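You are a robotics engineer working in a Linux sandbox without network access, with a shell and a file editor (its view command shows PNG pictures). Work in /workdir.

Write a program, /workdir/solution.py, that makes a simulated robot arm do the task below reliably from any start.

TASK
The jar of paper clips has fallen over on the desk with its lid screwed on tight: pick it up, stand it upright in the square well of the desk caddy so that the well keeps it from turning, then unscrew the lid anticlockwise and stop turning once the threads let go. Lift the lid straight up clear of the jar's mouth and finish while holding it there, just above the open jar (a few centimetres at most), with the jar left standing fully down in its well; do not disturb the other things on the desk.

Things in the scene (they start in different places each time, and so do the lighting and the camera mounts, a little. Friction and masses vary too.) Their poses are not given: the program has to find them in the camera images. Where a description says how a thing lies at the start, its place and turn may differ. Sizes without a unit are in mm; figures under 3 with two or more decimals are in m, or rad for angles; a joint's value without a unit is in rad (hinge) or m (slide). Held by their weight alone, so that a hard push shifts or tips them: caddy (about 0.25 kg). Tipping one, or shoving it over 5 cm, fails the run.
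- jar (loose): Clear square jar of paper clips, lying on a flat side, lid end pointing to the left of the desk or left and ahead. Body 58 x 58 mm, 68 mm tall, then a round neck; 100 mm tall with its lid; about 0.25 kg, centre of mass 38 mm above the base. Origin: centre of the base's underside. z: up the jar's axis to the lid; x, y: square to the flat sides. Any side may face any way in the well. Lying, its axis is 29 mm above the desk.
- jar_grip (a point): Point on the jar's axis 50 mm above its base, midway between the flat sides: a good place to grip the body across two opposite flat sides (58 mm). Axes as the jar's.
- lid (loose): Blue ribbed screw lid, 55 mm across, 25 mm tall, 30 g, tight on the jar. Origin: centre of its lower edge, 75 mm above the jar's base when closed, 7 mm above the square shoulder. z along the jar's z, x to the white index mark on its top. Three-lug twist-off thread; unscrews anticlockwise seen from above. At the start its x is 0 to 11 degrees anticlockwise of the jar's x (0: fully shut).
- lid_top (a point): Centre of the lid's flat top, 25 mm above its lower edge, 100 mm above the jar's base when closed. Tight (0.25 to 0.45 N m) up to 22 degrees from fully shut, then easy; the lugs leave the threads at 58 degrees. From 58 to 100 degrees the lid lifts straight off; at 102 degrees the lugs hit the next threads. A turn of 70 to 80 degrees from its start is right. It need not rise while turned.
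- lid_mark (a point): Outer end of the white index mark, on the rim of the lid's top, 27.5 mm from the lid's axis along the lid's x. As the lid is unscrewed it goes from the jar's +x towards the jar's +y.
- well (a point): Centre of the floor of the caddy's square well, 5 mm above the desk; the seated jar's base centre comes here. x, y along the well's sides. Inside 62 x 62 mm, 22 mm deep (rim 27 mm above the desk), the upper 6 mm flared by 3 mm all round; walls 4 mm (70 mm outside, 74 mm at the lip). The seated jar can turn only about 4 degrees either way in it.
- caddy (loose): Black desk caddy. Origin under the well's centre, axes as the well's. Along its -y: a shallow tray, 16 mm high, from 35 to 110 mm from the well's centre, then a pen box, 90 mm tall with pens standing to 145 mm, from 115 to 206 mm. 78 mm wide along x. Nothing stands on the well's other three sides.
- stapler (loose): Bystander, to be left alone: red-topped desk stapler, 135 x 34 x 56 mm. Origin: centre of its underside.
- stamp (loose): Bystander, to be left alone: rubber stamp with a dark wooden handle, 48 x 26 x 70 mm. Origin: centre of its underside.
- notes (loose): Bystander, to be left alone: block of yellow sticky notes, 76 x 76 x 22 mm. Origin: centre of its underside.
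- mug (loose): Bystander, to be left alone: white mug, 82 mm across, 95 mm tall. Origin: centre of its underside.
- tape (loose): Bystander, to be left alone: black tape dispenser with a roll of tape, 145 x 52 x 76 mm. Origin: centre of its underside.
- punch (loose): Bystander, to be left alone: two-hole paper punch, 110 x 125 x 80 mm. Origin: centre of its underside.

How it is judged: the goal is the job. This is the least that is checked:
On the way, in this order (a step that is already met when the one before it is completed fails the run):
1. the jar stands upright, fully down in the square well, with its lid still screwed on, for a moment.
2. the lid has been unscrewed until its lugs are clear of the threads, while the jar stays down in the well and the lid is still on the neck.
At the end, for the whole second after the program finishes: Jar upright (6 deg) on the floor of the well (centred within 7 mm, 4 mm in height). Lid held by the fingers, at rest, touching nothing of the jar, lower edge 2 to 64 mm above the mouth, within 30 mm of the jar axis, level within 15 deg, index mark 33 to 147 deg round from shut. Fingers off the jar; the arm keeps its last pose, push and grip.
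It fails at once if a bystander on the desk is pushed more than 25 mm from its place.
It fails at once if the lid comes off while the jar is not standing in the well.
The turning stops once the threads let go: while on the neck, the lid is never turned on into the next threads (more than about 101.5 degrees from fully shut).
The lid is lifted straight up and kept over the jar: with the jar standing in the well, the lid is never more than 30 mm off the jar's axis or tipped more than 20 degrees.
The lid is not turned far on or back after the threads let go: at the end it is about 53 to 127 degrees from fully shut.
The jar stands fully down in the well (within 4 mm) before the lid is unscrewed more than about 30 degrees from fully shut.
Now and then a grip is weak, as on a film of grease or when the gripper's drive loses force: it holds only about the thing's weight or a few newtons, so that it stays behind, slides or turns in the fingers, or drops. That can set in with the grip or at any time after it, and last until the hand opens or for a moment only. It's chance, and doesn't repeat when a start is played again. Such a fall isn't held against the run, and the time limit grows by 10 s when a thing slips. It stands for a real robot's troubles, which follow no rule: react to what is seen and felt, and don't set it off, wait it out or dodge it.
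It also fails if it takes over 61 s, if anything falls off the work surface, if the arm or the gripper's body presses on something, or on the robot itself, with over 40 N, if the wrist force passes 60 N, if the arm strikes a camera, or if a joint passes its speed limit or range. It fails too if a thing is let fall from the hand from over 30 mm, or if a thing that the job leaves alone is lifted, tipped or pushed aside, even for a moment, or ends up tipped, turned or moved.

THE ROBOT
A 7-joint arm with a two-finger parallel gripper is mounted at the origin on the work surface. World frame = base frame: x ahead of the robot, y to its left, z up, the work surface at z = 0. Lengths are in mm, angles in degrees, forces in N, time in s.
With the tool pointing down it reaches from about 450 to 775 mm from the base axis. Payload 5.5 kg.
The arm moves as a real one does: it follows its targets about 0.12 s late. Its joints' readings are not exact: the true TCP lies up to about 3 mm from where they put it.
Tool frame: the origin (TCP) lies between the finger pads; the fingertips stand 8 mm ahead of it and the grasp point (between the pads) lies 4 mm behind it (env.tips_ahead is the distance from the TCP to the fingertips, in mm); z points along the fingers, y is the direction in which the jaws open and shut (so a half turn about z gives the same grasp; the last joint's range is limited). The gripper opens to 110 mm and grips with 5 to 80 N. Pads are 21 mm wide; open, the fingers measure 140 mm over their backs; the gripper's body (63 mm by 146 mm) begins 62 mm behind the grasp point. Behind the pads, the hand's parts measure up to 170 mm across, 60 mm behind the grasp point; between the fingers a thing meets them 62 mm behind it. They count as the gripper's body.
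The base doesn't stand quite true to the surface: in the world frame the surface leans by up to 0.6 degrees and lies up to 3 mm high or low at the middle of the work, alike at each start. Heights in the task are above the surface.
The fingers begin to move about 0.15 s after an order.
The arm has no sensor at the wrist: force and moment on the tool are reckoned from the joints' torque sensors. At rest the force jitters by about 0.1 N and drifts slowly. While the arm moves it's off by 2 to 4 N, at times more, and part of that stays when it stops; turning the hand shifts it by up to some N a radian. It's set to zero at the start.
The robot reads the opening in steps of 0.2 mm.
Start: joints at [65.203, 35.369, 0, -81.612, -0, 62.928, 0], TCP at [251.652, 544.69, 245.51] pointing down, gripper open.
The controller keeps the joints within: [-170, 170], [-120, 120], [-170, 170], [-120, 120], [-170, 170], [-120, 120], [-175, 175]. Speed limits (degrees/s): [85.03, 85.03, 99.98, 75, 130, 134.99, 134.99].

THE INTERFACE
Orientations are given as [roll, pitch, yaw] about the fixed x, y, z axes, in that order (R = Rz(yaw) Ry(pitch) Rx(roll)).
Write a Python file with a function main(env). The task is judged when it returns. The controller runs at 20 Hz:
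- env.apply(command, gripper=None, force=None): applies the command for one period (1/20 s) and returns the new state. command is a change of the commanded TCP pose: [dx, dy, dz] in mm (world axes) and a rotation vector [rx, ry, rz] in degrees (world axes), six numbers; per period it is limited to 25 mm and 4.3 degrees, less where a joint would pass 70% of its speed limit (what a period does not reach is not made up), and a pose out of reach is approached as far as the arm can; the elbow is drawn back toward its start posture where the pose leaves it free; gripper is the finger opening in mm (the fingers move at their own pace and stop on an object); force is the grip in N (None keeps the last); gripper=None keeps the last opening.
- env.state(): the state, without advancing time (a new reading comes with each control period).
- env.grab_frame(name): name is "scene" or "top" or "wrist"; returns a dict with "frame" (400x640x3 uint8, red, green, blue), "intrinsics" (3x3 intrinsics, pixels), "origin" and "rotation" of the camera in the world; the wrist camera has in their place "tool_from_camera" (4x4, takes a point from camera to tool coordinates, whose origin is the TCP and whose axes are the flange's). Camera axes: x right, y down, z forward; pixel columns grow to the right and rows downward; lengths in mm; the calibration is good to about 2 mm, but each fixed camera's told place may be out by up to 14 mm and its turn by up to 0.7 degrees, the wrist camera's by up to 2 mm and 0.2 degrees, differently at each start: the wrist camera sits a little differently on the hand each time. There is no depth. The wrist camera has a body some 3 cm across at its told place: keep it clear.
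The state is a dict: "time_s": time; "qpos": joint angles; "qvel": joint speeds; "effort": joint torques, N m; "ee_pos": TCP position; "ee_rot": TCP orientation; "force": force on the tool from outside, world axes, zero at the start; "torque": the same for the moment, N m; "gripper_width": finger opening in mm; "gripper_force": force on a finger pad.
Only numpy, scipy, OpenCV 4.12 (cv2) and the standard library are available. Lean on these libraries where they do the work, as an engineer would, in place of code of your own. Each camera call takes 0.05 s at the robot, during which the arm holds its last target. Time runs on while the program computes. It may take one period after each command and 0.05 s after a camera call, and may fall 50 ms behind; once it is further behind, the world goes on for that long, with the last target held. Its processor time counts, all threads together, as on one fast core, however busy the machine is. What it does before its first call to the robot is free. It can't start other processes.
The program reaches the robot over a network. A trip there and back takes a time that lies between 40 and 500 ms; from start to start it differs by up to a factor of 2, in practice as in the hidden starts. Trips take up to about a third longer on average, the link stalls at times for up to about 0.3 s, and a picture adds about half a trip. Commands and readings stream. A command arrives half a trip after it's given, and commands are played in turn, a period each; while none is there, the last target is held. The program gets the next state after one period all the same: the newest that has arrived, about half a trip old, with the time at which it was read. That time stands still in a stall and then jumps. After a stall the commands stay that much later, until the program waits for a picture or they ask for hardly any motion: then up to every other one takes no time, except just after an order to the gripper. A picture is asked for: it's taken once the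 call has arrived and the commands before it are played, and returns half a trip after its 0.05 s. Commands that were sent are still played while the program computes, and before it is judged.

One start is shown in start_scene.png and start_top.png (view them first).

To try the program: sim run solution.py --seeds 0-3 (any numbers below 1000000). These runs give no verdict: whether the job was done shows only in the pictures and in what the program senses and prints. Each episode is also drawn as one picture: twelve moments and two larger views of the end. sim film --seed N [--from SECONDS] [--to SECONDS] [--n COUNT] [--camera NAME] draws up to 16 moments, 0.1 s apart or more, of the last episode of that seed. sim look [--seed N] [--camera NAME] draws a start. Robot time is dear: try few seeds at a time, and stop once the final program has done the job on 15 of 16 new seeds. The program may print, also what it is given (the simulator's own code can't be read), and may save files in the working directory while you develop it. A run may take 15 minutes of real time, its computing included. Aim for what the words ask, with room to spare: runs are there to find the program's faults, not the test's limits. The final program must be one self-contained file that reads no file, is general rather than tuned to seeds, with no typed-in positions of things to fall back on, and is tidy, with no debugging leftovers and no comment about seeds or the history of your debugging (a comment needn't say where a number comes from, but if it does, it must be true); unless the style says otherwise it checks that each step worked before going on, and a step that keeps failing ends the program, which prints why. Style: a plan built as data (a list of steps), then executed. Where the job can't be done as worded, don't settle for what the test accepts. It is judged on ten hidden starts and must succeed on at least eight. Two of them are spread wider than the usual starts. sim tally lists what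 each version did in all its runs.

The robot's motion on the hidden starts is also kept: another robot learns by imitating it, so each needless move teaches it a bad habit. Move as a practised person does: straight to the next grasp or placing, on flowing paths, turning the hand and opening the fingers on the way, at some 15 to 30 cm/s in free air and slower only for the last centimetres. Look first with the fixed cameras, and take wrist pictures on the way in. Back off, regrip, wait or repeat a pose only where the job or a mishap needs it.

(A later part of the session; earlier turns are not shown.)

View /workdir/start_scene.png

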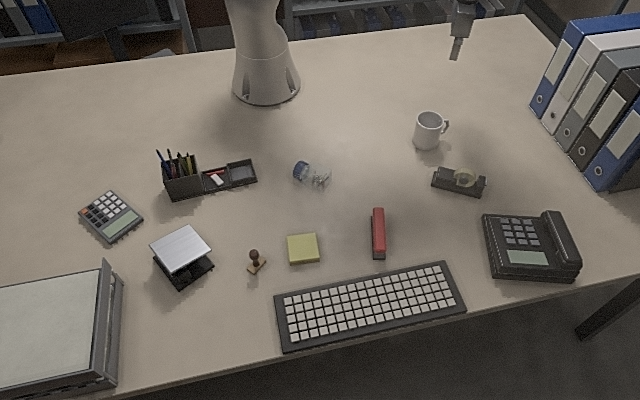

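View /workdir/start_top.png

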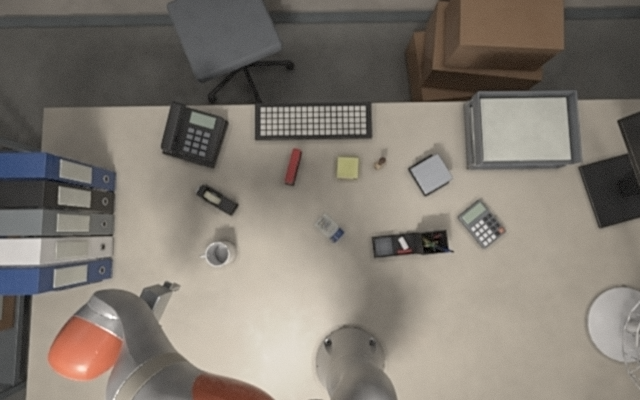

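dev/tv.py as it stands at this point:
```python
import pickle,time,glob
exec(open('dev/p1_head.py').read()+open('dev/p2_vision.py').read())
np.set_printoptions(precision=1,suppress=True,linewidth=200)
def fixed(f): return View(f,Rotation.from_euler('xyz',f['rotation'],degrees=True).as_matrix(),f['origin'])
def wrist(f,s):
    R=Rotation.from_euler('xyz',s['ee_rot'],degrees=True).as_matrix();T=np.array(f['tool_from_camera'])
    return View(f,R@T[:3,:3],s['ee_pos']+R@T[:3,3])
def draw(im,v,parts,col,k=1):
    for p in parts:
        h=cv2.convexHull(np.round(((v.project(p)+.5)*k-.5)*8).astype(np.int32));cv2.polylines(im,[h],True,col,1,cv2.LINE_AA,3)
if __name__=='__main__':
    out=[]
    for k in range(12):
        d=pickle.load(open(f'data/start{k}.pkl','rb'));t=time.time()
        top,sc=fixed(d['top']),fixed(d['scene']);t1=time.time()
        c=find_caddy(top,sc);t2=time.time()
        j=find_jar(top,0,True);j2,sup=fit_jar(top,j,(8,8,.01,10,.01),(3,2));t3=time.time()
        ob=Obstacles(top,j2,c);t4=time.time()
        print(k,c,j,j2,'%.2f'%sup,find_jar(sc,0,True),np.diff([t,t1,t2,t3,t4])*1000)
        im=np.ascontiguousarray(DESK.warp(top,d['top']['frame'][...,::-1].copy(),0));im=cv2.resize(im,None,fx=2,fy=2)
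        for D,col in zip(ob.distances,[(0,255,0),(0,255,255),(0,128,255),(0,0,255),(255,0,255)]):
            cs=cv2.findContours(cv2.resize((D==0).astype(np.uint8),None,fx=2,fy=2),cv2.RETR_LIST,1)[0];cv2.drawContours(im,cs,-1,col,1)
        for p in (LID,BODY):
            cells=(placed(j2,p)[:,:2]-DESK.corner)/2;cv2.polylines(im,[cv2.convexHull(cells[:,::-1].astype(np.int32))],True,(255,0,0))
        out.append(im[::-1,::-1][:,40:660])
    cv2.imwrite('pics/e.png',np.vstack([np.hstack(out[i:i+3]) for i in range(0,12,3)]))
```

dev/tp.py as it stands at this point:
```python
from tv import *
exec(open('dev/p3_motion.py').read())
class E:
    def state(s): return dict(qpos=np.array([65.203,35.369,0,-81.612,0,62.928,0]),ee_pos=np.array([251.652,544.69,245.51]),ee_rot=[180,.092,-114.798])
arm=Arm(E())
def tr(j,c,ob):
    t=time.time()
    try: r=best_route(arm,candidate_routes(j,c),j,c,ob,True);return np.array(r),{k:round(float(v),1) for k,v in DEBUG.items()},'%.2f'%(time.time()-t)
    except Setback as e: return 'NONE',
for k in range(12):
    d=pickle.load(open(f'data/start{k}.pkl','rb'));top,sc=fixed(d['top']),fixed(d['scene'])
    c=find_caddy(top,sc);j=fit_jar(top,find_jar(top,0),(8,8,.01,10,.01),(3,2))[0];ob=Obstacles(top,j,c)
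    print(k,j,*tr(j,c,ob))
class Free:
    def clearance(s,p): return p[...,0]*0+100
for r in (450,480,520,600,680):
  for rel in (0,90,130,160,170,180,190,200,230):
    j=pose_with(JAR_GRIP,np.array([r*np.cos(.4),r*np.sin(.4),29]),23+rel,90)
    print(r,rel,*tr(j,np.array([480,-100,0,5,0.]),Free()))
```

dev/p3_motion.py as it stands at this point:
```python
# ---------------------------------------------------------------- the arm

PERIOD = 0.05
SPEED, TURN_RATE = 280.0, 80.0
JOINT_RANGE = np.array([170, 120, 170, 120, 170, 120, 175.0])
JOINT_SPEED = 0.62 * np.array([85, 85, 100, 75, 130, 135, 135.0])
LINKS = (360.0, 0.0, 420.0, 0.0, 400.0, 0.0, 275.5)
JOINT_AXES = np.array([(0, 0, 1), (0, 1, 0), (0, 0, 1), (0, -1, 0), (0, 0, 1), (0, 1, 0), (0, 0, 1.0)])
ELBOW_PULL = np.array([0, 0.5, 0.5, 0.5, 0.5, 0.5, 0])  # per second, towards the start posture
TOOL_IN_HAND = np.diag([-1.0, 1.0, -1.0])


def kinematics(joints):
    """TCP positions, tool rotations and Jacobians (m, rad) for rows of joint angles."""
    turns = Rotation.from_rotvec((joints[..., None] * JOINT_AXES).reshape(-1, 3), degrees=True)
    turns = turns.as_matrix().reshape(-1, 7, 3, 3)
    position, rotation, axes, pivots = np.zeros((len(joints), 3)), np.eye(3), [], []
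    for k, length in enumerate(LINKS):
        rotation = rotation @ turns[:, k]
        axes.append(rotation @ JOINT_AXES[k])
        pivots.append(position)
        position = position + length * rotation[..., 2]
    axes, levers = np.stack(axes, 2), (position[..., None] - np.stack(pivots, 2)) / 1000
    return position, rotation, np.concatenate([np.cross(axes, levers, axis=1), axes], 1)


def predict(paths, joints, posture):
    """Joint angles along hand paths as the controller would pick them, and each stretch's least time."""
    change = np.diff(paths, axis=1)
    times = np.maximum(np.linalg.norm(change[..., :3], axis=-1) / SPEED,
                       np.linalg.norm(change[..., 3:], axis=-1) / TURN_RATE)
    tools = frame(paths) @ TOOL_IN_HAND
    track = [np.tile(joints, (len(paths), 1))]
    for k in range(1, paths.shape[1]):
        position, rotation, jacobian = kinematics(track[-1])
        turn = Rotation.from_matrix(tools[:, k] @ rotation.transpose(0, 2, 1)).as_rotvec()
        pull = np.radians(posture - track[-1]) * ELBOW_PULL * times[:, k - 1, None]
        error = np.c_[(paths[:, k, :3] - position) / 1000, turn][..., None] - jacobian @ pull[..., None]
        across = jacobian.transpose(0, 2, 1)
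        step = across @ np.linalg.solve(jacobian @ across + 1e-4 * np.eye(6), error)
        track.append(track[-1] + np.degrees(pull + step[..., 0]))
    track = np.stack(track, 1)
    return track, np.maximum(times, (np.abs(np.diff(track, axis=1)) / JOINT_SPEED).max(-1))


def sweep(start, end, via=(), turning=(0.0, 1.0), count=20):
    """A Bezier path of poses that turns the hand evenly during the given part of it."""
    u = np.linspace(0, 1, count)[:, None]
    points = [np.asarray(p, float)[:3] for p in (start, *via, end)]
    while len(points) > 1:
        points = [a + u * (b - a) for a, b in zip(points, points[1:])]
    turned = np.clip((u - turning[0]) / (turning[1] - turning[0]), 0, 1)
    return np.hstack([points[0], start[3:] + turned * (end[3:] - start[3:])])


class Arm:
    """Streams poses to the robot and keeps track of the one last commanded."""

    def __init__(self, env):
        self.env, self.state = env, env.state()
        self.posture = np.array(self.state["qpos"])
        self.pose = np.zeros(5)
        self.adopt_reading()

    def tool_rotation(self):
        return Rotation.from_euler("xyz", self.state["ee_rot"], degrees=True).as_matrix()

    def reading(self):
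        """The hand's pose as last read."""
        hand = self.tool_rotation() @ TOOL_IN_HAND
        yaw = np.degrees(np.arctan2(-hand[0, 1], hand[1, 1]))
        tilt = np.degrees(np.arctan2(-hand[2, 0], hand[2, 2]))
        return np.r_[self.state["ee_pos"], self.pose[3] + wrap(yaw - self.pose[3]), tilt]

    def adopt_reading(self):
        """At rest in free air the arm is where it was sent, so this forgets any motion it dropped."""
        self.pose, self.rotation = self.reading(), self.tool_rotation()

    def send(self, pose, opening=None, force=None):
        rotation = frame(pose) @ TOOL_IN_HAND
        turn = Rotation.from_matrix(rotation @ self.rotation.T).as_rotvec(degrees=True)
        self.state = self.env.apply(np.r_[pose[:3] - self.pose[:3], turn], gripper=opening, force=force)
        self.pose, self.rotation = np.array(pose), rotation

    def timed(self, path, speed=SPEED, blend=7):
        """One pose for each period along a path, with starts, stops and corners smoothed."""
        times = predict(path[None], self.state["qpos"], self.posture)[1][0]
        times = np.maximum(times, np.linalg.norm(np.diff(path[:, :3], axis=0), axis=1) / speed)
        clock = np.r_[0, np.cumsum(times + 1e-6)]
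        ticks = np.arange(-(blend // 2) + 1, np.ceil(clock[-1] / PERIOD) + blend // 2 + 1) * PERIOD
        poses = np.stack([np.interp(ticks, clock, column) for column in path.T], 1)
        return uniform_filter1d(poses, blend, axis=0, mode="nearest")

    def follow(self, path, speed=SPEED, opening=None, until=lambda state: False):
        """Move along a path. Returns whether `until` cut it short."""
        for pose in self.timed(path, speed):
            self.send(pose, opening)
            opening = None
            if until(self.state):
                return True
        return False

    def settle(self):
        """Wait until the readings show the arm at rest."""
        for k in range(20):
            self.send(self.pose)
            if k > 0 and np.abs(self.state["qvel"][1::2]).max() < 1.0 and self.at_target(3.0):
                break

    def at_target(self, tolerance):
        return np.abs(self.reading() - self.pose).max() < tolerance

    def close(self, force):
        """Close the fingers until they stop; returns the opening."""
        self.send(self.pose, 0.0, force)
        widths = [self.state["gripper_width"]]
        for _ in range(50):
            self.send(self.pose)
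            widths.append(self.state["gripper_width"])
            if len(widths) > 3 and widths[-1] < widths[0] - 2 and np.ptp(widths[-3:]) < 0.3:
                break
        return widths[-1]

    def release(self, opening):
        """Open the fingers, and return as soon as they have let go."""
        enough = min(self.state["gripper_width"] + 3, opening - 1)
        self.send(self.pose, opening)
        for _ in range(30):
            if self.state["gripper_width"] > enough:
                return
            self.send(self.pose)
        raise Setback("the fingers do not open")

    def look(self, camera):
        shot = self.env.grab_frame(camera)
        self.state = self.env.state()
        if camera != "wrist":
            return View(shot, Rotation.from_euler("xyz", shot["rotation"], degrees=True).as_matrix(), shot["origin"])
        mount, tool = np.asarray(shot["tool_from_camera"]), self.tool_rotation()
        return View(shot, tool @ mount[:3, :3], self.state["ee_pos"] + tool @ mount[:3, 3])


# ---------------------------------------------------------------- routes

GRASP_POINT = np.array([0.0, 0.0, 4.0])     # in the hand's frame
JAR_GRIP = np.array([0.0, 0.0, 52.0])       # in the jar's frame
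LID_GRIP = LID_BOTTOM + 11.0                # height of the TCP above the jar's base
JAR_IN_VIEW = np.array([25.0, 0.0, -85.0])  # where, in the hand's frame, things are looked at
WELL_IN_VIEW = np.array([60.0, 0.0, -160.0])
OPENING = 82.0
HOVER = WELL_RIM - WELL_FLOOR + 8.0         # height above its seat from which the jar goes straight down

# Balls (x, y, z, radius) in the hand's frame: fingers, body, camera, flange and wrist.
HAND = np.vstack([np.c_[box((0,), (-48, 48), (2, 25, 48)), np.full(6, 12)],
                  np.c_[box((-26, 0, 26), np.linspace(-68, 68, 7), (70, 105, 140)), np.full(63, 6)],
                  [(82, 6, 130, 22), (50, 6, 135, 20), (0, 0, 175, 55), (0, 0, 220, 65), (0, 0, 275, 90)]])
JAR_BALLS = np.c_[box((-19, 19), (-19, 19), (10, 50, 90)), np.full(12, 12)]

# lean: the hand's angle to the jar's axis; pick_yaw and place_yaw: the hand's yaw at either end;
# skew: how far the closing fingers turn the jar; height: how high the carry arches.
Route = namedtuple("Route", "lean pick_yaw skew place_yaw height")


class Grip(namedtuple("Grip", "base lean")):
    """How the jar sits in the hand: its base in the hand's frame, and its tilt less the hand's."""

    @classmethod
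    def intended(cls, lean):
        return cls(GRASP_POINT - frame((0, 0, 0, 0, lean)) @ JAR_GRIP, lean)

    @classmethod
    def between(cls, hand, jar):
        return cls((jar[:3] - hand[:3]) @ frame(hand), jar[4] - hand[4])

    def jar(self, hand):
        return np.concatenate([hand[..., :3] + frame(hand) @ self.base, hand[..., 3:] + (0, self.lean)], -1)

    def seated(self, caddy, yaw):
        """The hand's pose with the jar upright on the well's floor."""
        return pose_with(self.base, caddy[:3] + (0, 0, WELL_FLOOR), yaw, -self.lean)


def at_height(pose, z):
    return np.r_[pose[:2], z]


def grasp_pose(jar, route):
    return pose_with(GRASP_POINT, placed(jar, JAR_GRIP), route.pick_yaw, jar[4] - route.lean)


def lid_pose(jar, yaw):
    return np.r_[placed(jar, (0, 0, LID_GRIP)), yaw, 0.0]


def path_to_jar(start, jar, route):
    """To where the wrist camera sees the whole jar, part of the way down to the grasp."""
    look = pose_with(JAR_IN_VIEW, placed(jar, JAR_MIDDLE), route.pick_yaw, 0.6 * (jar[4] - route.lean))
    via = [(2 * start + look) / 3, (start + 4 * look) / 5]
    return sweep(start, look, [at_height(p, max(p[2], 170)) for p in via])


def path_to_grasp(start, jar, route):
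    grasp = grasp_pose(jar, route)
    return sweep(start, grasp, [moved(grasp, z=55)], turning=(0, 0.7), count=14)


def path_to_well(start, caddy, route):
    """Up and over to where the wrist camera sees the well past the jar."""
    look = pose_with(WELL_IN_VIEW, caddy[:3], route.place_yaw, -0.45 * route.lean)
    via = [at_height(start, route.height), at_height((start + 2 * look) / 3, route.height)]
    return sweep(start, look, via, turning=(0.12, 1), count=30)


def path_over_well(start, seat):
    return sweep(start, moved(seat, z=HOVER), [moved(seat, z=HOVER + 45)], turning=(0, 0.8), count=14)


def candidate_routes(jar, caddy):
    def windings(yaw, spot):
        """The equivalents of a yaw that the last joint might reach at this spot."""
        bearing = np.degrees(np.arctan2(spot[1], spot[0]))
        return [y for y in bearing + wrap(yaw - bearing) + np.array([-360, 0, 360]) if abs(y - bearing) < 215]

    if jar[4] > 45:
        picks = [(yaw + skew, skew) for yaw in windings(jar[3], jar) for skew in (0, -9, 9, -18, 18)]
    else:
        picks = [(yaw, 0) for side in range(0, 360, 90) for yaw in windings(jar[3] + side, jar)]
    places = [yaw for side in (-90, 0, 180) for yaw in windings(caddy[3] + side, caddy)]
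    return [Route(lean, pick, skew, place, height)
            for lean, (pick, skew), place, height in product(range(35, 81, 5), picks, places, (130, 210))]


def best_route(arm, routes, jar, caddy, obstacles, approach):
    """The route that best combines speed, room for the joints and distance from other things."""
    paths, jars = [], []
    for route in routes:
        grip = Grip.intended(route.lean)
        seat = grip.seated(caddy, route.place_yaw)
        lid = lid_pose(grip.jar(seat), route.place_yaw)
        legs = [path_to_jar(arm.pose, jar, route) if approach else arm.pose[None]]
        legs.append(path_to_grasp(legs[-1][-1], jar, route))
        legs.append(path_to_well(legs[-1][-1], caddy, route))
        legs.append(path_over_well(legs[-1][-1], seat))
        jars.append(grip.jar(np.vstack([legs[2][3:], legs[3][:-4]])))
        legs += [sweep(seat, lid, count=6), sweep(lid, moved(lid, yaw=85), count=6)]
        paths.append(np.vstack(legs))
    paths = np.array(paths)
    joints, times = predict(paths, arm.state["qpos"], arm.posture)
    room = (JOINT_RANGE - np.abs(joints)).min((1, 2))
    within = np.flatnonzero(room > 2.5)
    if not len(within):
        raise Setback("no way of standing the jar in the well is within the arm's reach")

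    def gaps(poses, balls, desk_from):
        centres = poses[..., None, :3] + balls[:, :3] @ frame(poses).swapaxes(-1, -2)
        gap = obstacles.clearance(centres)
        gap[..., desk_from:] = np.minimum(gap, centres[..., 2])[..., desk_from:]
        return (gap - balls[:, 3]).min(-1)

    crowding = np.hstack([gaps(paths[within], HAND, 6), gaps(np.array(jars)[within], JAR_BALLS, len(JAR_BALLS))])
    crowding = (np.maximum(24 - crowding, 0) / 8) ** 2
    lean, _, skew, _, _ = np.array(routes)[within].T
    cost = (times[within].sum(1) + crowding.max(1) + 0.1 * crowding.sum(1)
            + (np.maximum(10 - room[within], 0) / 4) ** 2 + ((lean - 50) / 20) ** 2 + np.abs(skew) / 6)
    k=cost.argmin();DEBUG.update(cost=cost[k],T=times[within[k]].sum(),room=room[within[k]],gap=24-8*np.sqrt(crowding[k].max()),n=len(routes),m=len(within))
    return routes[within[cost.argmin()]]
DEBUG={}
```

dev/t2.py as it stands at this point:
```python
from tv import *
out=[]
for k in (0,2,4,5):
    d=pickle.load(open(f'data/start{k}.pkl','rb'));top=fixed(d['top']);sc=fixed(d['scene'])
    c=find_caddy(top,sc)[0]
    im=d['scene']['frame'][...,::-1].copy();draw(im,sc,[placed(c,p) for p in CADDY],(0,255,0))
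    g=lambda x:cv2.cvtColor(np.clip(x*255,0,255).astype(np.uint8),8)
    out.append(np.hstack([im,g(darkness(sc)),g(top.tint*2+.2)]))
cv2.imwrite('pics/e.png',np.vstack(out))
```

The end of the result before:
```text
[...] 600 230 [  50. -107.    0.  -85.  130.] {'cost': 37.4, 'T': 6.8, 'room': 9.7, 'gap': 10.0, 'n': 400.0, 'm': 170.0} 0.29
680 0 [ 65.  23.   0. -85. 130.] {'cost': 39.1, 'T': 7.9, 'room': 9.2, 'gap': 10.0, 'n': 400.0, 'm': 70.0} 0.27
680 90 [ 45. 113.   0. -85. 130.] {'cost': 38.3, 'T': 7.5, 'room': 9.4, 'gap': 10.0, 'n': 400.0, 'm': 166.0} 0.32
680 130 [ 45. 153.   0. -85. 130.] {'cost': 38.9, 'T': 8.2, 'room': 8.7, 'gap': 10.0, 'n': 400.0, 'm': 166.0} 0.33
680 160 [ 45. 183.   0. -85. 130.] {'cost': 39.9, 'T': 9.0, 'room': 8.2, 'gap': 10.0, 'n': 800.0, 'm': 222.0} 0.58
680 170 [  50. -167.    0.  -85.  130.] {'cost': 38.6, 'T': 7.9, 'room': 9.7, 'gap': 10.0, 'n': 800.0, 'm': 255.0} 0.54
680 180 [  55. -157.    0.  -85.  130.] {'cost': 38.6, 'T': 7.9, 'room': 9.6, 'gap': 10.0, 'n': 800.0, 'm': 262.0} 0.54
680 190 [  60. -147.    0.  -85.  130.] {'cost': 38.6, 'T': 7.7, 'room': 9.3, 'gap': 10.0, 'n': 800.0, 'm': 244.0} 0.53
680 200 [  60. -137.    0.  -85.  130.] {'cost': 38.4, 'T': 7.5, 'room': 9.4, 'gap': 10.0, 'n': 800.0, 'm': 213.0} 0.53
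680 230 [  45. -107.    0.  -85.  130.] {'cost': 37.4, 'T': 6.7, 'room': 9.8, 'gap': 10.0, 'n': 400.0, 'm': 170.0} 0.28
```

```bash
cd /workdir; python3 - <<'E'
s=open('dev/p2_vision.py').read()
s=s.replace("def find_mug(top):","def find_mug(top, known):").replace('''    """The mug's rim, if seen: a ring that is brighter all round than its grey inside."""''','''    """Likely places of the mug's rim: a ring that is brighter all round than its grey inside."""''')
s=s.replace('''    score[cv2.blur(light, (15, 15)) < np.log(0.5)] = 0
''','''    score[cv2.blur(light, (15, 15)) < np.log(0.5)] = 0
    score[cv2.dilate(DESK.cover(known, top, MUG_HEIGHT), np.ones((9, 9))) > 0] = 0
''').replace("peaks(score, 0.05, 21)[:1]]","peaks(score, max(0.05, 0.85 * score.max()), 21)[:2]]")
s=s.replace('''        heights = height_picture(top, solids + [placed(jar, LID), placed(jar, BODY)])
        solids += find_mug(top)
''','''        known = solids + [placed(jar, LID), placed(jar, BODY)]
        heights = height_picture(top, known)
        solids += find_mug(top, known)
''').replace("best, best_score = None, 0.55","best, best_score = None, 0.78")
open('dev/p2_vision.py','w').write(s)
s=open('dev/p3_motion.py').read()
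a=s.index("# lean: the hand's");b=s.index("class Grip")
s=s[:a]+'''# lean: the hand's angle to the jar's axis; pick_yaw and place_yaw: the hand's yaw at either end;
# swivel: a turn of the jar on the desk first, for when it can't be stood up as it lies;
# height: how high the carry arches.
Route = namedtuple("Route", "lean pick_yaw swivel place_yaw height")


'''+s[b:]
s=s.replace('''def grasp_pose(jar, route):
    return pose_with(GRASP_POINT, placed(jar, JAR_GRIP), route.pick_yaw, jar[4] - route.lean)
''','''def first_grasp(jar, route):
    tilt = 0.0 if route.swivel else jar[4] - route.lean
    return pose_with(GRASP_POINT, placed(jar, JAR_GRIP), route.pick_yaw, tilt)


def carrying_grasp(jar, route):
    return pose_with(GRASP_POINT, placed(jar, JAR_GRIP), route.pick_yaw + route.swivel, jar[4] - route.lean)
''')
s=s.replace("route.pick_yaw, 0.6 * (jar[4] - route.lean))","route.pick_yaw, 0.6 * first_grasp(jar, route)[4])").replace("grasp = grasp_pose(jar, route)","grasp = first_grasp(jar, route)")
s=s.replace('''def path_to_well''','''def path_of_swivel(start, route):
    end, lift = moved(start, yaw=route.swivel), 10.0 if route.swivel else 0.0
    return sweep(start, end, [moved(start, z=lift), moved(end, z=lift)], turning=(0.1, 0.9), count=10)


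def path_to_well''')
a=s.index("def candidate_routes");b=s.index("def best_route")
s=s[:a]+'''def candidate_routes(jar, caddy):
    def windings(yaw, spot):
        """The equivalents of a yaw that the last joint might reach, with their angle to the spot's bearing."""
        bearing = np.degrees(np.arctan2(spot[1], spot[0]))
        return [(bearing + off, off) for off in wrap(yaw - bearing) + np.array([-360, 0, 360]) if abs(off) < 215]

    if jar[4] > 45:
        picks = [(yaw, 0.0) for yaw, _ in windings(jar[3], jar)]
        picks += [(yaw, np.sign(off) * 80 - off) for yaw, off in windings(jar[3], jar) if abs(off) > 105]
    else:
        picks = [(yaw, 0.0) for side in range(0, 360, 90) for yaw, _ in windings(jar[3] + side, jar)]
    places = [yaw for side in (-90, 0, 180) for yaw, off in windings(caddy[3] + side, caddy) if off < 90]
    return [Route(lean, pick, swivel, place, height)
            for lean, (pick, swivel), place, height in product(range(35, 76, 5), picks, places, (130, 210))]


'''+s[b:]
s=s.replace('''        legs.append(path_to_well(legs[-1][-1], caddy, route))
        legs.append(path_over_well(legs[-1][-1], seat))
        jars.append(grip.jar(np.vstack([legs[2][3:], legs[3][:-4]])))
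        legs += [sweep(seat, lid, count=6), sweep(lid, moved(lid, yaw=85), count=6)]
''','''        swivel = path_of_swivel(legs[-1][-1], route)
        regrasp = sweep(swivel[-1], carrying_grasp(jar, route), count=5)
        carry = path_to_well(regrasp[-1], caddy, route)
        lower = path_over_well(carry[-1], seat)
        legs += [swivel, regrasp, carry, lower, sweep(seat, lid, count=6), sweep(lid, moved(lid, yaw=85), count=6)]
        jars.append(np.vstack([Grip.intended(jar[4] - swivel[0, 4]).jar(swivel),
                               grip.jar(carry[3:]), grip.jar(lower[:-4])]))
''')
s=s.replace('''    room = (JOINT_RANGE - np.abs(joints)).min((1, 2))
''','''    spare = JOINT_RANGE - np.abs(joints)
    spare[:, -9:, 3] = np.inf  # over the lid the elbow's bend is the same for every route
    room = spare.min((1, 2))
''').replace("lean, _, skew, _, _ =","lean, _, swivel, _, _ =").replace("np.abs(skew) / 6","2.0 * (swivel != 0)")
open('dev/p3_motion.py','w').write(s)
E
python3 dev/tp.py | head -42
cat > dev/p4_job.py <<'E'
# ---------------------------------------------------------------- the job

JAR_FORCE, LID_FORCE = 25.0, 50.0
PRESS = 15.0          # downward push that keeps the caddy from turning while the lid is tight
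LID_FREE = 80.0       # from fully shut, midway between leaving the threads and meeting the next
JAR_PLAY = 4.0        # how far the jar turns with the lid until the well stops it
LID_LIFT = 42.0


def pushed(state, limit):
    """A test for the force on the hand having changed from this state's by more than `limit`."""
    before = np.array(state["force"])
    return lambda now: np.linalg.norm(now["force"] - before) > limit


def slowing(path, last, gain=5.0):
    """Speeds along a path that fall to `last` at its end."""
    left = np.cumsum(np.linalg.norm(np.diff(path[:, :3], axis=0), axis=1)[::-1])[::-1]
    return np.minimum(SPEED, last + gain * left)


class Job:
    """What is known of the scene, and the actions that the plan is made of."""

    def __init__(self, env):
        self.arm = Arm(env)
        self.jar = self.caddy = self.obstacles = self.route = self.grip = self.shut = None
        self.desk = 0.0

    def survey(self):
        top, scene = self.arm.look("top"), self.arm.look("scene")
        self.caddy = find_caddy(top, scene)
        jar = find_jar(top, self.desk)
        if jar is None:
            raise Setback("the jar is not to be seen")
        self.jar = fit_jar(top, jar, (8, 8, 0.01, 10, 0.01), (3, 2))[0]
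        self.obstacles = Obstacles(top, self.jar, self.caddy)
        LOG('survey', self.jar, self.caddy)

    def approach_jar(self):
        arm = self.arm
        routes = candidate_routes(self.jar, self.caddy)
        self.route = best_route(arm, routes, self.jar, self.caddy, self.obstacles, approach=True)
        LOG('route', np.array(self.route), DEBUG)
        arm.follow(path_to_jar(arm.pose, self.jar, self.route), opening=OPENING)
        arm.settle()
        view = arm.look("wrist")
        jar = find_jar(view, self.desk)
        if jar is None:
            raise Setback("the jar is not where it was seen")
        jar, support = fit_jar(view, jar, (6, 6, 3, 8, 0.01), (10, 5, 3), [placed(arm.pose, f) for f in fingers(OPENING)])
        LOG('jar', jar, support)
        shift = (placed(jar, LID_MIDDLE) - placed(self.jar, LID_MIDDLE))[:2]
        self.obstacles.shift += shift
        self.desk = jar[2] - JAR_WIDTH / 2
        self.caddy = moved(self.caddy, *shift, self.desk)
        self.jar = jar
        arm.adopt_reading()
        routes = [r for r in candidate_routes(jar, self.caddy) if abs(r.pick_yaw - arm.pose[3]) < 30]
        self.route = best_route(arm, routes, jar, self.caddy, self.obstacles, approach=False)
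        LOG('route', np.array(self.route), DEBUG)

    def grasp_jar(self):
        arm = self.arm
        path = path_to_grasp(arm.pose, self.jar, self.route)
        if arm.follow(path, slowing(path, 50), until=pushed(arm.state, 14)):
            raise Setback("the hand met something on its way to the jar")
        width = arm.close(JAR_FORCE)
        LOG('width', width)
        self.grip = Grip.between(arm.pose, self.jar)

    def carry_jar(self):
        arm = self.arm
        if arm.follow(path_to_well(arm.pose, self.caddy, self.route), until=lambda s: s["gripper_width"] < 50):
            raise Setback("the jar slipped out of the fingers")
        arm.settle()
        view = arm.look("wrist")
        arm.adopt_reading()
        guess = self.grip.jar(arm.pose)
        jar, support = fit_lid(view, guess, (4, 4, 4, 0.01, 0.01), (20, 8, 3))
        LOG('held', self.grip.base, Grip.between(arm.pose, jar).base, support, Grip.between(arm.pose, fit_lid(view, jar, (20, 20, 20, .01, 10), (5, 3, 3))[0]))
        self.grip = Grip.between(arm.pose, jar)
        hidden = [placed(jar, LID), placed(jar, BODY)] + [placed(arm.pose, f) for f in fingers(JAR_WIDTH)]
        caddy, support = fit_caddy(view, self.caddy, (10, 10, 3, 3, 0.01), (24, 10, 4), hidden)
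        LOG('caddy', self.caddy, caddy, support)
        self.caddy = caddy

    def seat_jar(self):
        arm = self.arm
        yaw = self.route.place_yaw + wrap(self.caddy[3] - self.route.place_yaw, 90)
        seat = self.grip.seated(self.caddy, yaw)
        path = np.vstack([path_over_well(arm.pose, seat), sweep(moved(seat, z=HOVER), moved(seat, z=-5), count=36)[1:]])
        speed = np.minimum(slowing(path, -350, 12).clip(35), slowing(path, -20, 4).clip(10))
        speed[:10] = SPEED
        hit = arm.follow(path, speed, until=pushed(arm.state, 8))
        LOG('seat', hit, seat, arm.pose, arm.reading(), arm.state['force'])
        arm.settle()
        LOG('seat', arm.reading(), arm.state['force'])
        self.jar = self.grip.jar(arm.reading())

    def grasp_lid(self):
        arm = self.arm
        arm.release(OPENING - 6)
        arm.follow(sweep(arm.pose, lid_pose(self.jar, arm.pose[3])))
        LOG('width', arm.close(LID_FORCE))
        LOG('mark', self.read_lid())

    def read_lid(self):
        arm = self.arm
        view = arm.look("wrist")
        hand = arm.reading()
        lid, support = fit_lid(view, moved(hand, z=-LID_GRIP), (4, 4, 4, 0.01, 0.01), (20, 8, 3))
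        hidden = [placed(lid, LID), placed(lid, BODY)] + [placed(hand, f) for f in fingers(LID_WIDTH)]
        caddy, caddy_support = fit_caddy(view, self.caddy, (3, 3, 1, 5, 0.01), (12, 6, 3), hidden)
        LOG('lid', hand, lid, support, caddy, caddy_support)
        mark = mark_angle(view, lid)
        if self.shut is None:
            self.shut = mark - 5.5 - wrap(mark - 5.5 - self.caddy[3], 90) - self.caddy[3]
        self.angle = wrap(mark - self.shut - self.caddy[3] - JAR_PLAY)
        return self.angle

    def unscrew(self):
        arm = self.arm
        top = arm.pose
        arm.follow(sweep(top, moved(top, z=-5)), 5, until=pushed(arm.state, PRESS))
        LOG('press', arm.pose - top)
        arm.follow(sweep(arm.pose, moved(arm.pose, yaw=LID_FREE - self.angle)))
        arm.settle()
        LOG('mark', self.read_lid())

    def lift_lid(self):
        arm = self.arm
        arm.follow(sweep(arm.pose, moved(arm.pose, z=LID_LIFT)), 70)
        arm.settle()
        LOG('mark', self.read_lid())


def main(env):
    job = Job(env)
    for f in (job.survey, job.approach_jar, job.grasp_jar, job.carry_jar, job.seat_jar, job.grasp_lid, job.unscrew, job.lift_lid):
        LOG(f.__name__)
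        f()
E
cat > dev/wrap.py <<'E'

# ---- dev logging wrapper
import pickle, hashlib, traceback
np.set_printoptions(precision=1, suppress=True, linewidth=200)
class Rec:
    def __init__(s, env): s.env=env; s.log=[]; s.pics=[]; s.last={'time_s':0}; s.notes=[]; s.tips_ahead=env.tips_ahead
    def state(s): s.last=s.env.state(); return s.last
    def apply(s,c,gripper=None,force=None):
        s.last=s.env.apply(c,gripper=gripper,force=force); s.log.append((np.array(c),gripper,force,s.last)); return s.last
    def grab_frame(s,n):
        f=s.env.grab_frame(n); s.pics.append((n,f,s.env.state(),len(s.log))); return f
def LOG(*a):
    a=[{k:round(float(v),1) for k,v in x.items()} if isinstance(x,dict) else round(float(x),2) if isinstance(x,(float,np.floating)) else x for x in a]
    REC.notes.append((len(REC.log),len(REC.pics),a)); print('%5.2f'%REC.last['time_s'],*a)
_main=main
def main(env):
    global REC
    REC=Rec(env)
    try: _main(REC)
    except Exception: print(traceback.format_exc())
    tag=hashlib.md5(REC.pics[0][1]['frame'].tobytes()).hexdigest()[:4]
    print('TAG',tag); pickle.dump((REC.log,REC.pics,REC.notes),open(f'data/run_{tag}.pkl','wb'))
E
cat > dev/build.sh <<'E'
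cd /workdir; cat dev/p1_head.py dev/p2_vision.py dev/p3_motion.py dev/p4_job.py dev/wrap.py > dev/trial.py
E
sh dev/build.sh; sim run dev/trial.py --seeds 3
```

```text
0 [512.4 221.4  29.  162.9  90. ] [  70.   162.9    0.  -107.6  130. ] {'cost': 9.8, 'T': 8.4, 'room': 8.2, 'gap': 20.5, 'n': 108.0, 'm': 27.0} 0.12
1 [458.3 341.8  29.  176.8  90. ] [ 70.  176.8   0.  -87.9 210. ] {'cost': 14.6, 'T': 8.6, 'room': 7.6, 'gap': 14.0, 'n': 108.0, 'm': 40.0} 0.14
2 [411.5 179.6  29.  312.9  90. ] [ 50.  -47.1   0.  -89.1 130. ] {'cost': 6.2, 'T': 5.9, 'room': 19.6, 'gap': 19.7, 'n': 54.0, 'm': 28.0} 0.08
3 [531.5  30.   29.  110.1  90. ] [  45.   110.1    0.  -170.   130. ] {'cost': 9.1, 'T': 8.5, 'room': 17.0, 'gap': 18.6, 'n': 108.0, 'm': 46.0} 0.14
4 [513.7 140.6  29.  294.5  90. ] [ 50.  -65.5   0.  -94.1 130. ] {'cost': 6.5, 'T': 6.4, 'room': 9.4, 'gap': 21.0, 'n': 54.0, 'm': 32.0} 0.08
5 [427.  191.4  29.   46.   90. ] [  50.    46.     0.  -167.3  130. ] {'cost': 7.7, 'T': 7.3, 'room': 15.6, 'gap': 18.7, 'n': 54.0, 'm': 18.0} 0.07
6 [430.1 375.4  29.  287.6  90. ] [ 50.  -72.4   0.  -99.2 130. ] {'cost': 6.3, 'T': 6.0, 'room': 17.8, 'gap': 19.7, 'n': 108.0, 'm': 43.0} 0.13
7 [454.6 142.7  29.   60.3  90. ] [ 75.   60.3   0.  -99.1 210. ] {'cost': 9.3, 'T': 7.5, 'room': 9.6, 'gap': 20.5, 'n': 54.0, 'm': 30.0} 0.08
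8 [501.7 306.   29.   13.9  90. ] [ 55.   13.9   0.  -97.4 130. ] {'cost': 7.1, 'T': 6.8, 'room': 16.8, 'gap': 20.8, 'n': 54.0, 'm': 12.0} 0.07
9 [548.3 148.4  29.  317.5  90. ] [  75.   -42.5    0.  -105.   130. ] {'cost': 8.5, 'T': 6.4, 'room': 25.9, 'gap': 18.7, 'n': 54.0, 'm': 18.0} 0.07
10 [583.1  96.4  29.  308.8  90. ] [ 65.  -51.2   0.  -96.2 130. ] {'cost': 7.5, 'T': 6.8, 'room': 18.2, 'gap': 21.4, 'n': 54.0, 'm': 18.0} 0.07
11 [653.7 226.7  29.  152.8  90. ] [ 50.  152.8   0.  -86.7 130. ] {'cost': 8.3, 'T': 8.1, 'room': 18.3, 'gap': 21.0, 'n': 108.0, 'm': 56.0} 0.15
450 0 [ 40.  23.   0. -85. 210.] {'cost': 42.2, 'T': 6.4, 'room': 8.0, 'gap': 10.0, 'n': 54.0, 'm': 31.0} 0.06
450 90 [ 35. 113.   0. -85. 210.] {'cost': 43.4, 'T': 7.2, 'room': 7.4, 'gap': 10.0, 'n': 54.0, 'm': 22.0} 0.06
450 130 [ 40.  153.  -54.8 -85.  210. ] {'cost': 46.9, 'T': 8.8, 'room': 6.8, 'gap': 10.0, 'n': 108.0, 'm': 22.0} 0.10
450 160 [ 40.  183.  -82.1 -85.  210. ] {'cost': 47.4, 'T': 9.3, 'room': 6.8, 'gap': 10.0, 'n': 216.0, 'm': 54.0} 0.19
450 170 [  50.  -167.   108.9  -85.   130. ] {'cost': 47.2, 'T': 9.4, 'room': 7.0, 'gap': 10.0, 'n': 216.0, 'm': 54.0} 0.19
450 180 [  50.  -157.    99.9  -85.   130. ] {'cost': 47.0, 'T': 9.2, 'room': 7.0, 'gap': 10.0, 'n': 216.0, 'm': 54.0} 0.19
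450 190 [  50. -147.   91.  -85.  130.] {'cost': 46.8, 'T': 9.0, 'room': 7.0, 'gap': 10.0, 'n': 216.0, 'm': 32.0} 0.19
450 200 [  50. -137.   82.  -85.  130.] {'cost': 46.5, 'T': 8.7, 'room': 6.9, 'gap': 10.0, 'n': 216.0, 'm': 32.0} 0.19
450 230 [  50.  -107.    54.6  -85.   130. ] {'cost': 45.8, 'T': 8.0, 'room': 6.9, 'gap': 10.0, 'n': 108.0, 'm': 32.0} 0.11
480 0 [ 45.  23.   0. -85. 210.] {'cost': 42.1, 'T': 6.6, 'room': 8.2, 'gap': 10.0, 'n': 54.0, 'm': 32.0} 0.07
480 90 [ 35. 113.   0. -85. 210.] {'cost': 43.2, 'T': 7.2, 'room': 8.0, 'gap': 10.0, 'n': 54.0, 'm': 24.0} 0.07
480 130 [ 40.  153.  -54.5 -85.  210. ] {'cost': 46.6, 'T': 8.7, 'room': 7.4, 'gap': 10.0, 'n': 108.0, 'm': 24.0} 0.10
480 160 [ 40. 183. -82. -85. 210.] {'cost': 47.2, 'T': 9.3, 'room': 7.4, 'gap': 10.0, 'n': 216.0, 'm': 56.0} 0.19
480 170 [  50. -167.  109.  -85.  130.] {'cost': 46.6, 'T': 9.4, 'room': 9.3, 'gap': 10.0, 'n': 216.0, 'm': 56.0} 0.19
480 180 [  50.  -157.    99.9  -85.   130. ] {'cost': 46.4, 'T': 9.1, 'room': 9.3, 'gap': 10.0, 'n': 216.0, 'm': 56.0} 0.19
480 190 [  50.  -147.    90.9  -85.   130. ] {'cost': 46.1, 'T': 8.9, 'room': 9.3, 'gap': 10.0, 'n': 216.0, 'm': 32.0} 0.19
480 200 [  50.  -137.    81.9  -85.   130. ] {'cost': 45.9, 'T': 8.7, 'room': 9.2, 'gap': 10.0, 'n': 216.0, 'm': 32.0} 0.19
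480 230 [  50.  -107.    54.4  -85.   130. ] {'cost': 45.2, 'T': 7.9, 'room': 9.2, 'gap': 10.0, 'n': 108.0, 'm': 36.0} 0.11
520 0 [ 45.  23.   0. -85. 210.] {'cost': 42.0, 'T': 6.7, 'room': 9.0, 'gap': 10.0, 'n': 54.0, 'm': 32.0} 0.06
520 90 [ 40. 113.   0. -85. 210.] {'cost': 43.1, 'T': 7.3, 'room': 7.9, 'gap': 10.0, 'n': 54.0, 'm': 27.0} 0.06
520 130 [  60.  153.    0. -175.  130.] {'cost': 45.7, 'T': 9.3, 'room': 6.2, 'gap': 10.0, 'n': 108.0, 'm': 50.0} 0.11
520 160 [  70. -177.    0.  -85.  130.] {'cost': 46.7, 'T': 8.2, 'room': 3.9, 'gap': 10.0, 'n': 216.0, 'm': 31.0} 0.19
520 170 [  75. -167.    0.  -85.  130.] {'cost': 45.5, 'T': 8.1, 'room': 6.7, 'gap': 10.0, 'n': 216.0, 'm': 63.0} 0.20
520 180 [  75. -157.    0.  -85.  130.] {'cost': 45.4, 'T': 7.9, 'room': 6.5, 'gap': 10.0, 'n': 216.0, 'm': 63.0} 0.20
520 190 [  75. -147.    0.  -85.  130.] {'cost': 45.1, 'T': 7.7, 'room': 6.7, 'gap': 10.0, 'n': 216.0, 'm': 36.0} 0.19
520 200 [  75. -137.    0.  -85.  130.] {'cost': 44.7, 'T': 7.5, 'room': 7.3, 'gap': 10.0, 'n': 216.0, 'm': 36.0} 0.19
520 230 [  65. -107.    0.  -85.  130.] {'cost': 43.1, 'T': 7.0, 'room': 7.7, 'gap': 10.0, 'n': 108.0, 'm': 58.0} 0.11
600 0 [ 55.  23.   0. -85. 130.] {'cost': 42.5, 'T': 7.2, 'room': 9.8, 'gap': 10.0, 'n': 54.0, 'm': 24.0} 0.06
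600 90 [ 40. 113.   0. -85. 130.] {'cost': 42.9, 'T': 7.3, 'room': 8.8, 'gap': 10.0, 'n': 54.0, 'm': 32.0} 0.06
600 130 [ 40. 153.   0. -85. 130.] {'cost': 43.7, 'T': 8.1, 'room': 8.2, 'gap': 10.0, 'n': 108.0, 'm': 59.0} 0.11
seed 3: ran (16.19 s, 0.53 s of it while the program computed)
  peaks (forces smoothed over 0.04 s; joint_speed as a share of its limit): {'wrist_N': 43.82, 'joint_speed': 0.63}
  printed:
     0.00 survey
     0.23 survey [411.  179.8  29.  313.   90. ] [ 590.1 -198.3    0.     0.9   -0. ]
     0.23 approach_jar
     0.23 route [ 50.  -47.    0.  -89.1 130. ] {'cost': 6.2, 'T': 5.9, 'room': 19.6, 'gap': 19.7, 'n': 54.0, 'm': 28.0}
     3.77 jar [413.5 190.5  31.  310.6  90. ] 0.83
     3.77 route [ 50.  -49.4   0.  -89.1 130. ] {'cost': 4.2, 'T': 4.1, 'room': 19.4, 'gap': 21.7, 'n': 54.0, 'm': 28.0}
     3.77 grasp_jar
     5.13 width 58.08
     5.13 carry_jar
     6.97 held [-39.8   0.  -29.4] [-41.5  -0.5 -29.1] 0.75 Grip(base=array([-40.1,  -0.4, -31. ]), lean=np.float64(48.42806754454227))
     6.97 caddy [ 589.8 -190.1    2.     0.9   -0. ] [ 590.6 -188.6    6.1    0.2   -0. ] 0.88
     6.97 seat_jar
     9.18 seat True [ 591.1 -193.1   61.6  -89.8  -50. ] [ 591.1 -193.1   58.3  -89.8  -50. ] [ 591.2 -193.2   60.6  -89.8  -50. ] [-2.8 -1.8  6.6]
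     9.38 seat [ 591.4 -193.6   60.1  -89.8  -50.1] [-8.2  8.2 39.9]
     9.38 grasp_lid
    11.32 width 54.69
    11.52 lid [ 591.  -189.2   95.7  -89.8   -0. ] [ 591.2 -188.9    6.7  -89.8   -0. ] 0.54 [ 591.4 -188.7    4.8   -0.2   -0. ] 0.99
    11.52 mark -2.25
    11.52 unscrew
    12.07 press [-0. -0. -2.  0.  0.]
    13.65 lid [ 591.7 -189.4   94.7   -7.7   -0.1] [ 592.1 -189.4    5.1   -7.7   -0.1] 0.62 [ 591.1 -188.9    3.6    0.4   -0. ] 0.99
    13.65 mark 79.75
    13.65 lift_lid
    14.88 lid [ 591.  -189.2  135.6   -7.5   -0. ] [ 591.1 -189.2   45.9   -7.5   -0. ] 0.63 [ 591.5 -188.9    4.1    0.1   -0. ] 0.99
    14.88 mark 79.75
    TAG 4ed0
seed 3 drawn, picture: /workdir/pics/film_14_3.png
1 run
```

View /workdir/pics/film_14_3.png

```bash
cd /workdir; cat > dev/show.py <<'E'
from tv import *
import sys
log,pics,notes=pickle.load(open(f'data/run_{sys.argv[1]}.pkl','rb'))
ims=[]
for i,(n,f,s,k) in enumerate(pics):
    if i<2: continue
    im=f['frame'][...,::-1].copy()
    if n=='wrist':
        v=wrist(f,s)
        for _,np_,a in notes:
            if np_==i+1:
                if a[0]=='jar': draw(im,v,[placed(a[1],p) for p in (LID,BODY)],(0,255,0))
                if a[0]=='caddy': draw(im,v,[placed(a[2],p) for p in CADDY],(0,255,0))
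                if a[0]=='lid': draw(im,v,[placed(a[2],LID)]+[placed(a[4],p) for p in CADDY],(0,255,0))
    cv2.putText(im,'%d %.1f'%(i,s['time_s']),(5,20),0,.6,(0,255,255));ims.append(im)
while len(ims)%3: ims.append(ims[0]*0)
cv2.imwrite('pics/e.png',np.vstack([np.hstack(ims[i:i+3]) for i in range(0,len(ims),3)]))
if len(sys.argv)>2:
    z=np.cumsum([l[0][2] for l in log])+245.51
    for (c,g,f,s),zz in zip(log,z):
        if float(sys.argv[2])<=s['time_s']<=float(sys.argv[3]): print('%.2f'%s['time_s'],c,g,'zc %.2f z %.2f'%(zz,s['ee_pos'][2]),'yaw %.1f'%s['ee_rot'][2],s['force'],'tz %.2f'%s['torque'][2],'w %.1f f %.1f'%(s['gripper_width'],s['gripper_force']))
E
python3 dev/show.py 4ed0 4.2 5.4;python3 dev/show.py 4ed0 8.2 15
```

View /workdir/pics/e.png

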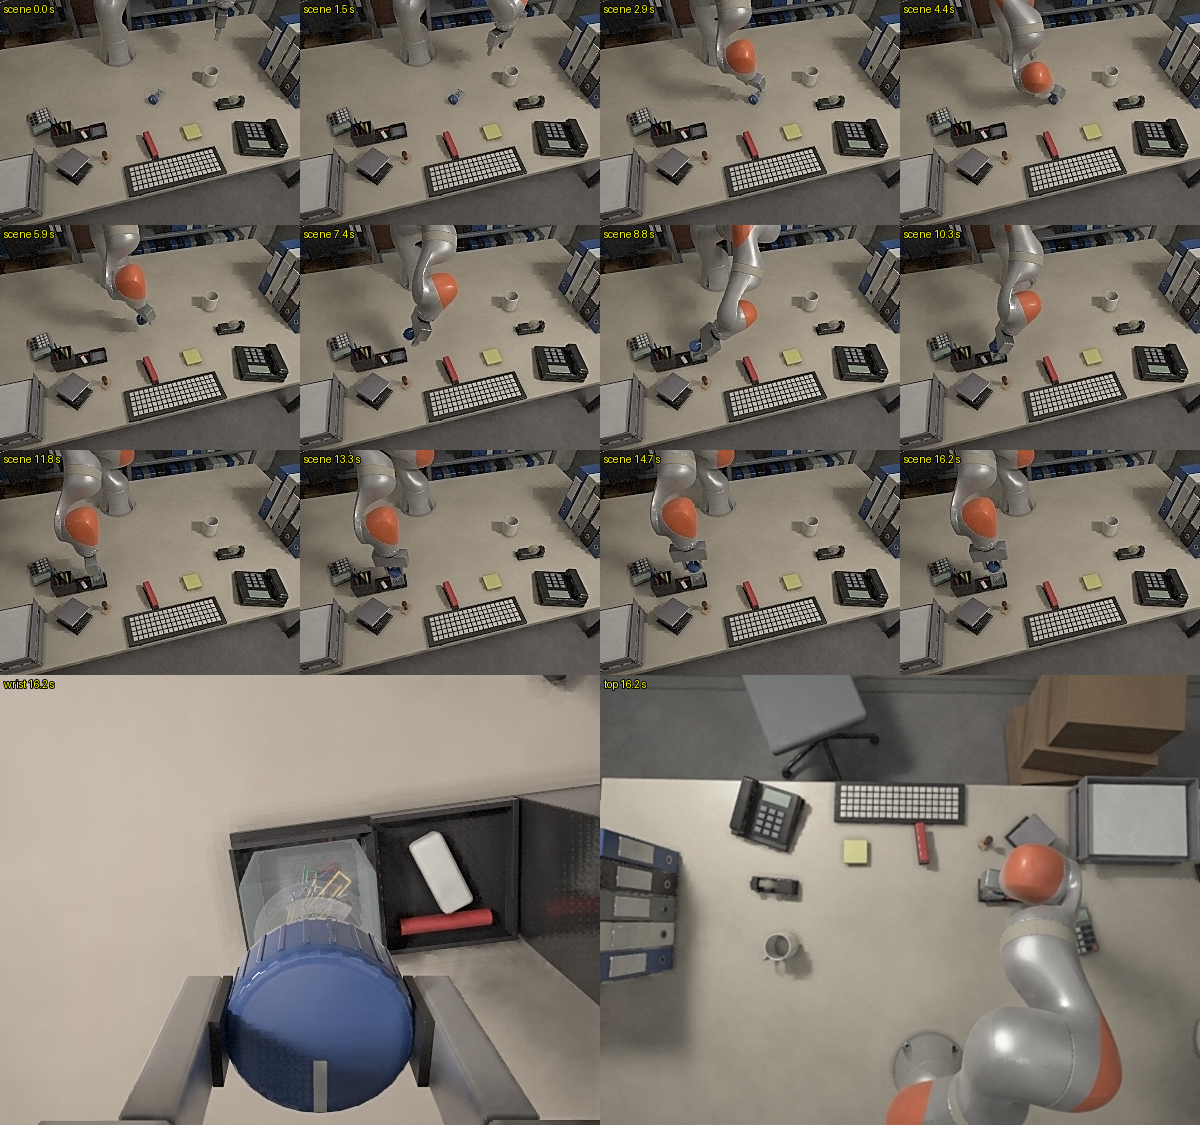

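```text
Traceback (most recent call last):
  File "/workdir/dev/show.py", line 3, in <module>
    log,pics,notes=pickle.load(open(f'data/run_{sys.argv[1]}.pkl','rb'))
                   ~~~~~~~~~~~^^^^^^^^^^^^^^^^^^^^^^^^^^^^^^^^^^^^^^^^^^
ModuleNotFoundError: No module named 'program'
Traceback (most recent call last):
  File "/workdir/dev/show.py", line 3, in <module>
    log,pics,notes=pickle.load(open(f'data/run_{sys.argv[1]}.pkl','rb'))
                   ~~~~~~~~~~~^^^^^^^^^^^^^^^^^^^^^^^^^^^^^^^^^^^^^^^^^^
ModuleNotFoundError: No module named 'program'
```

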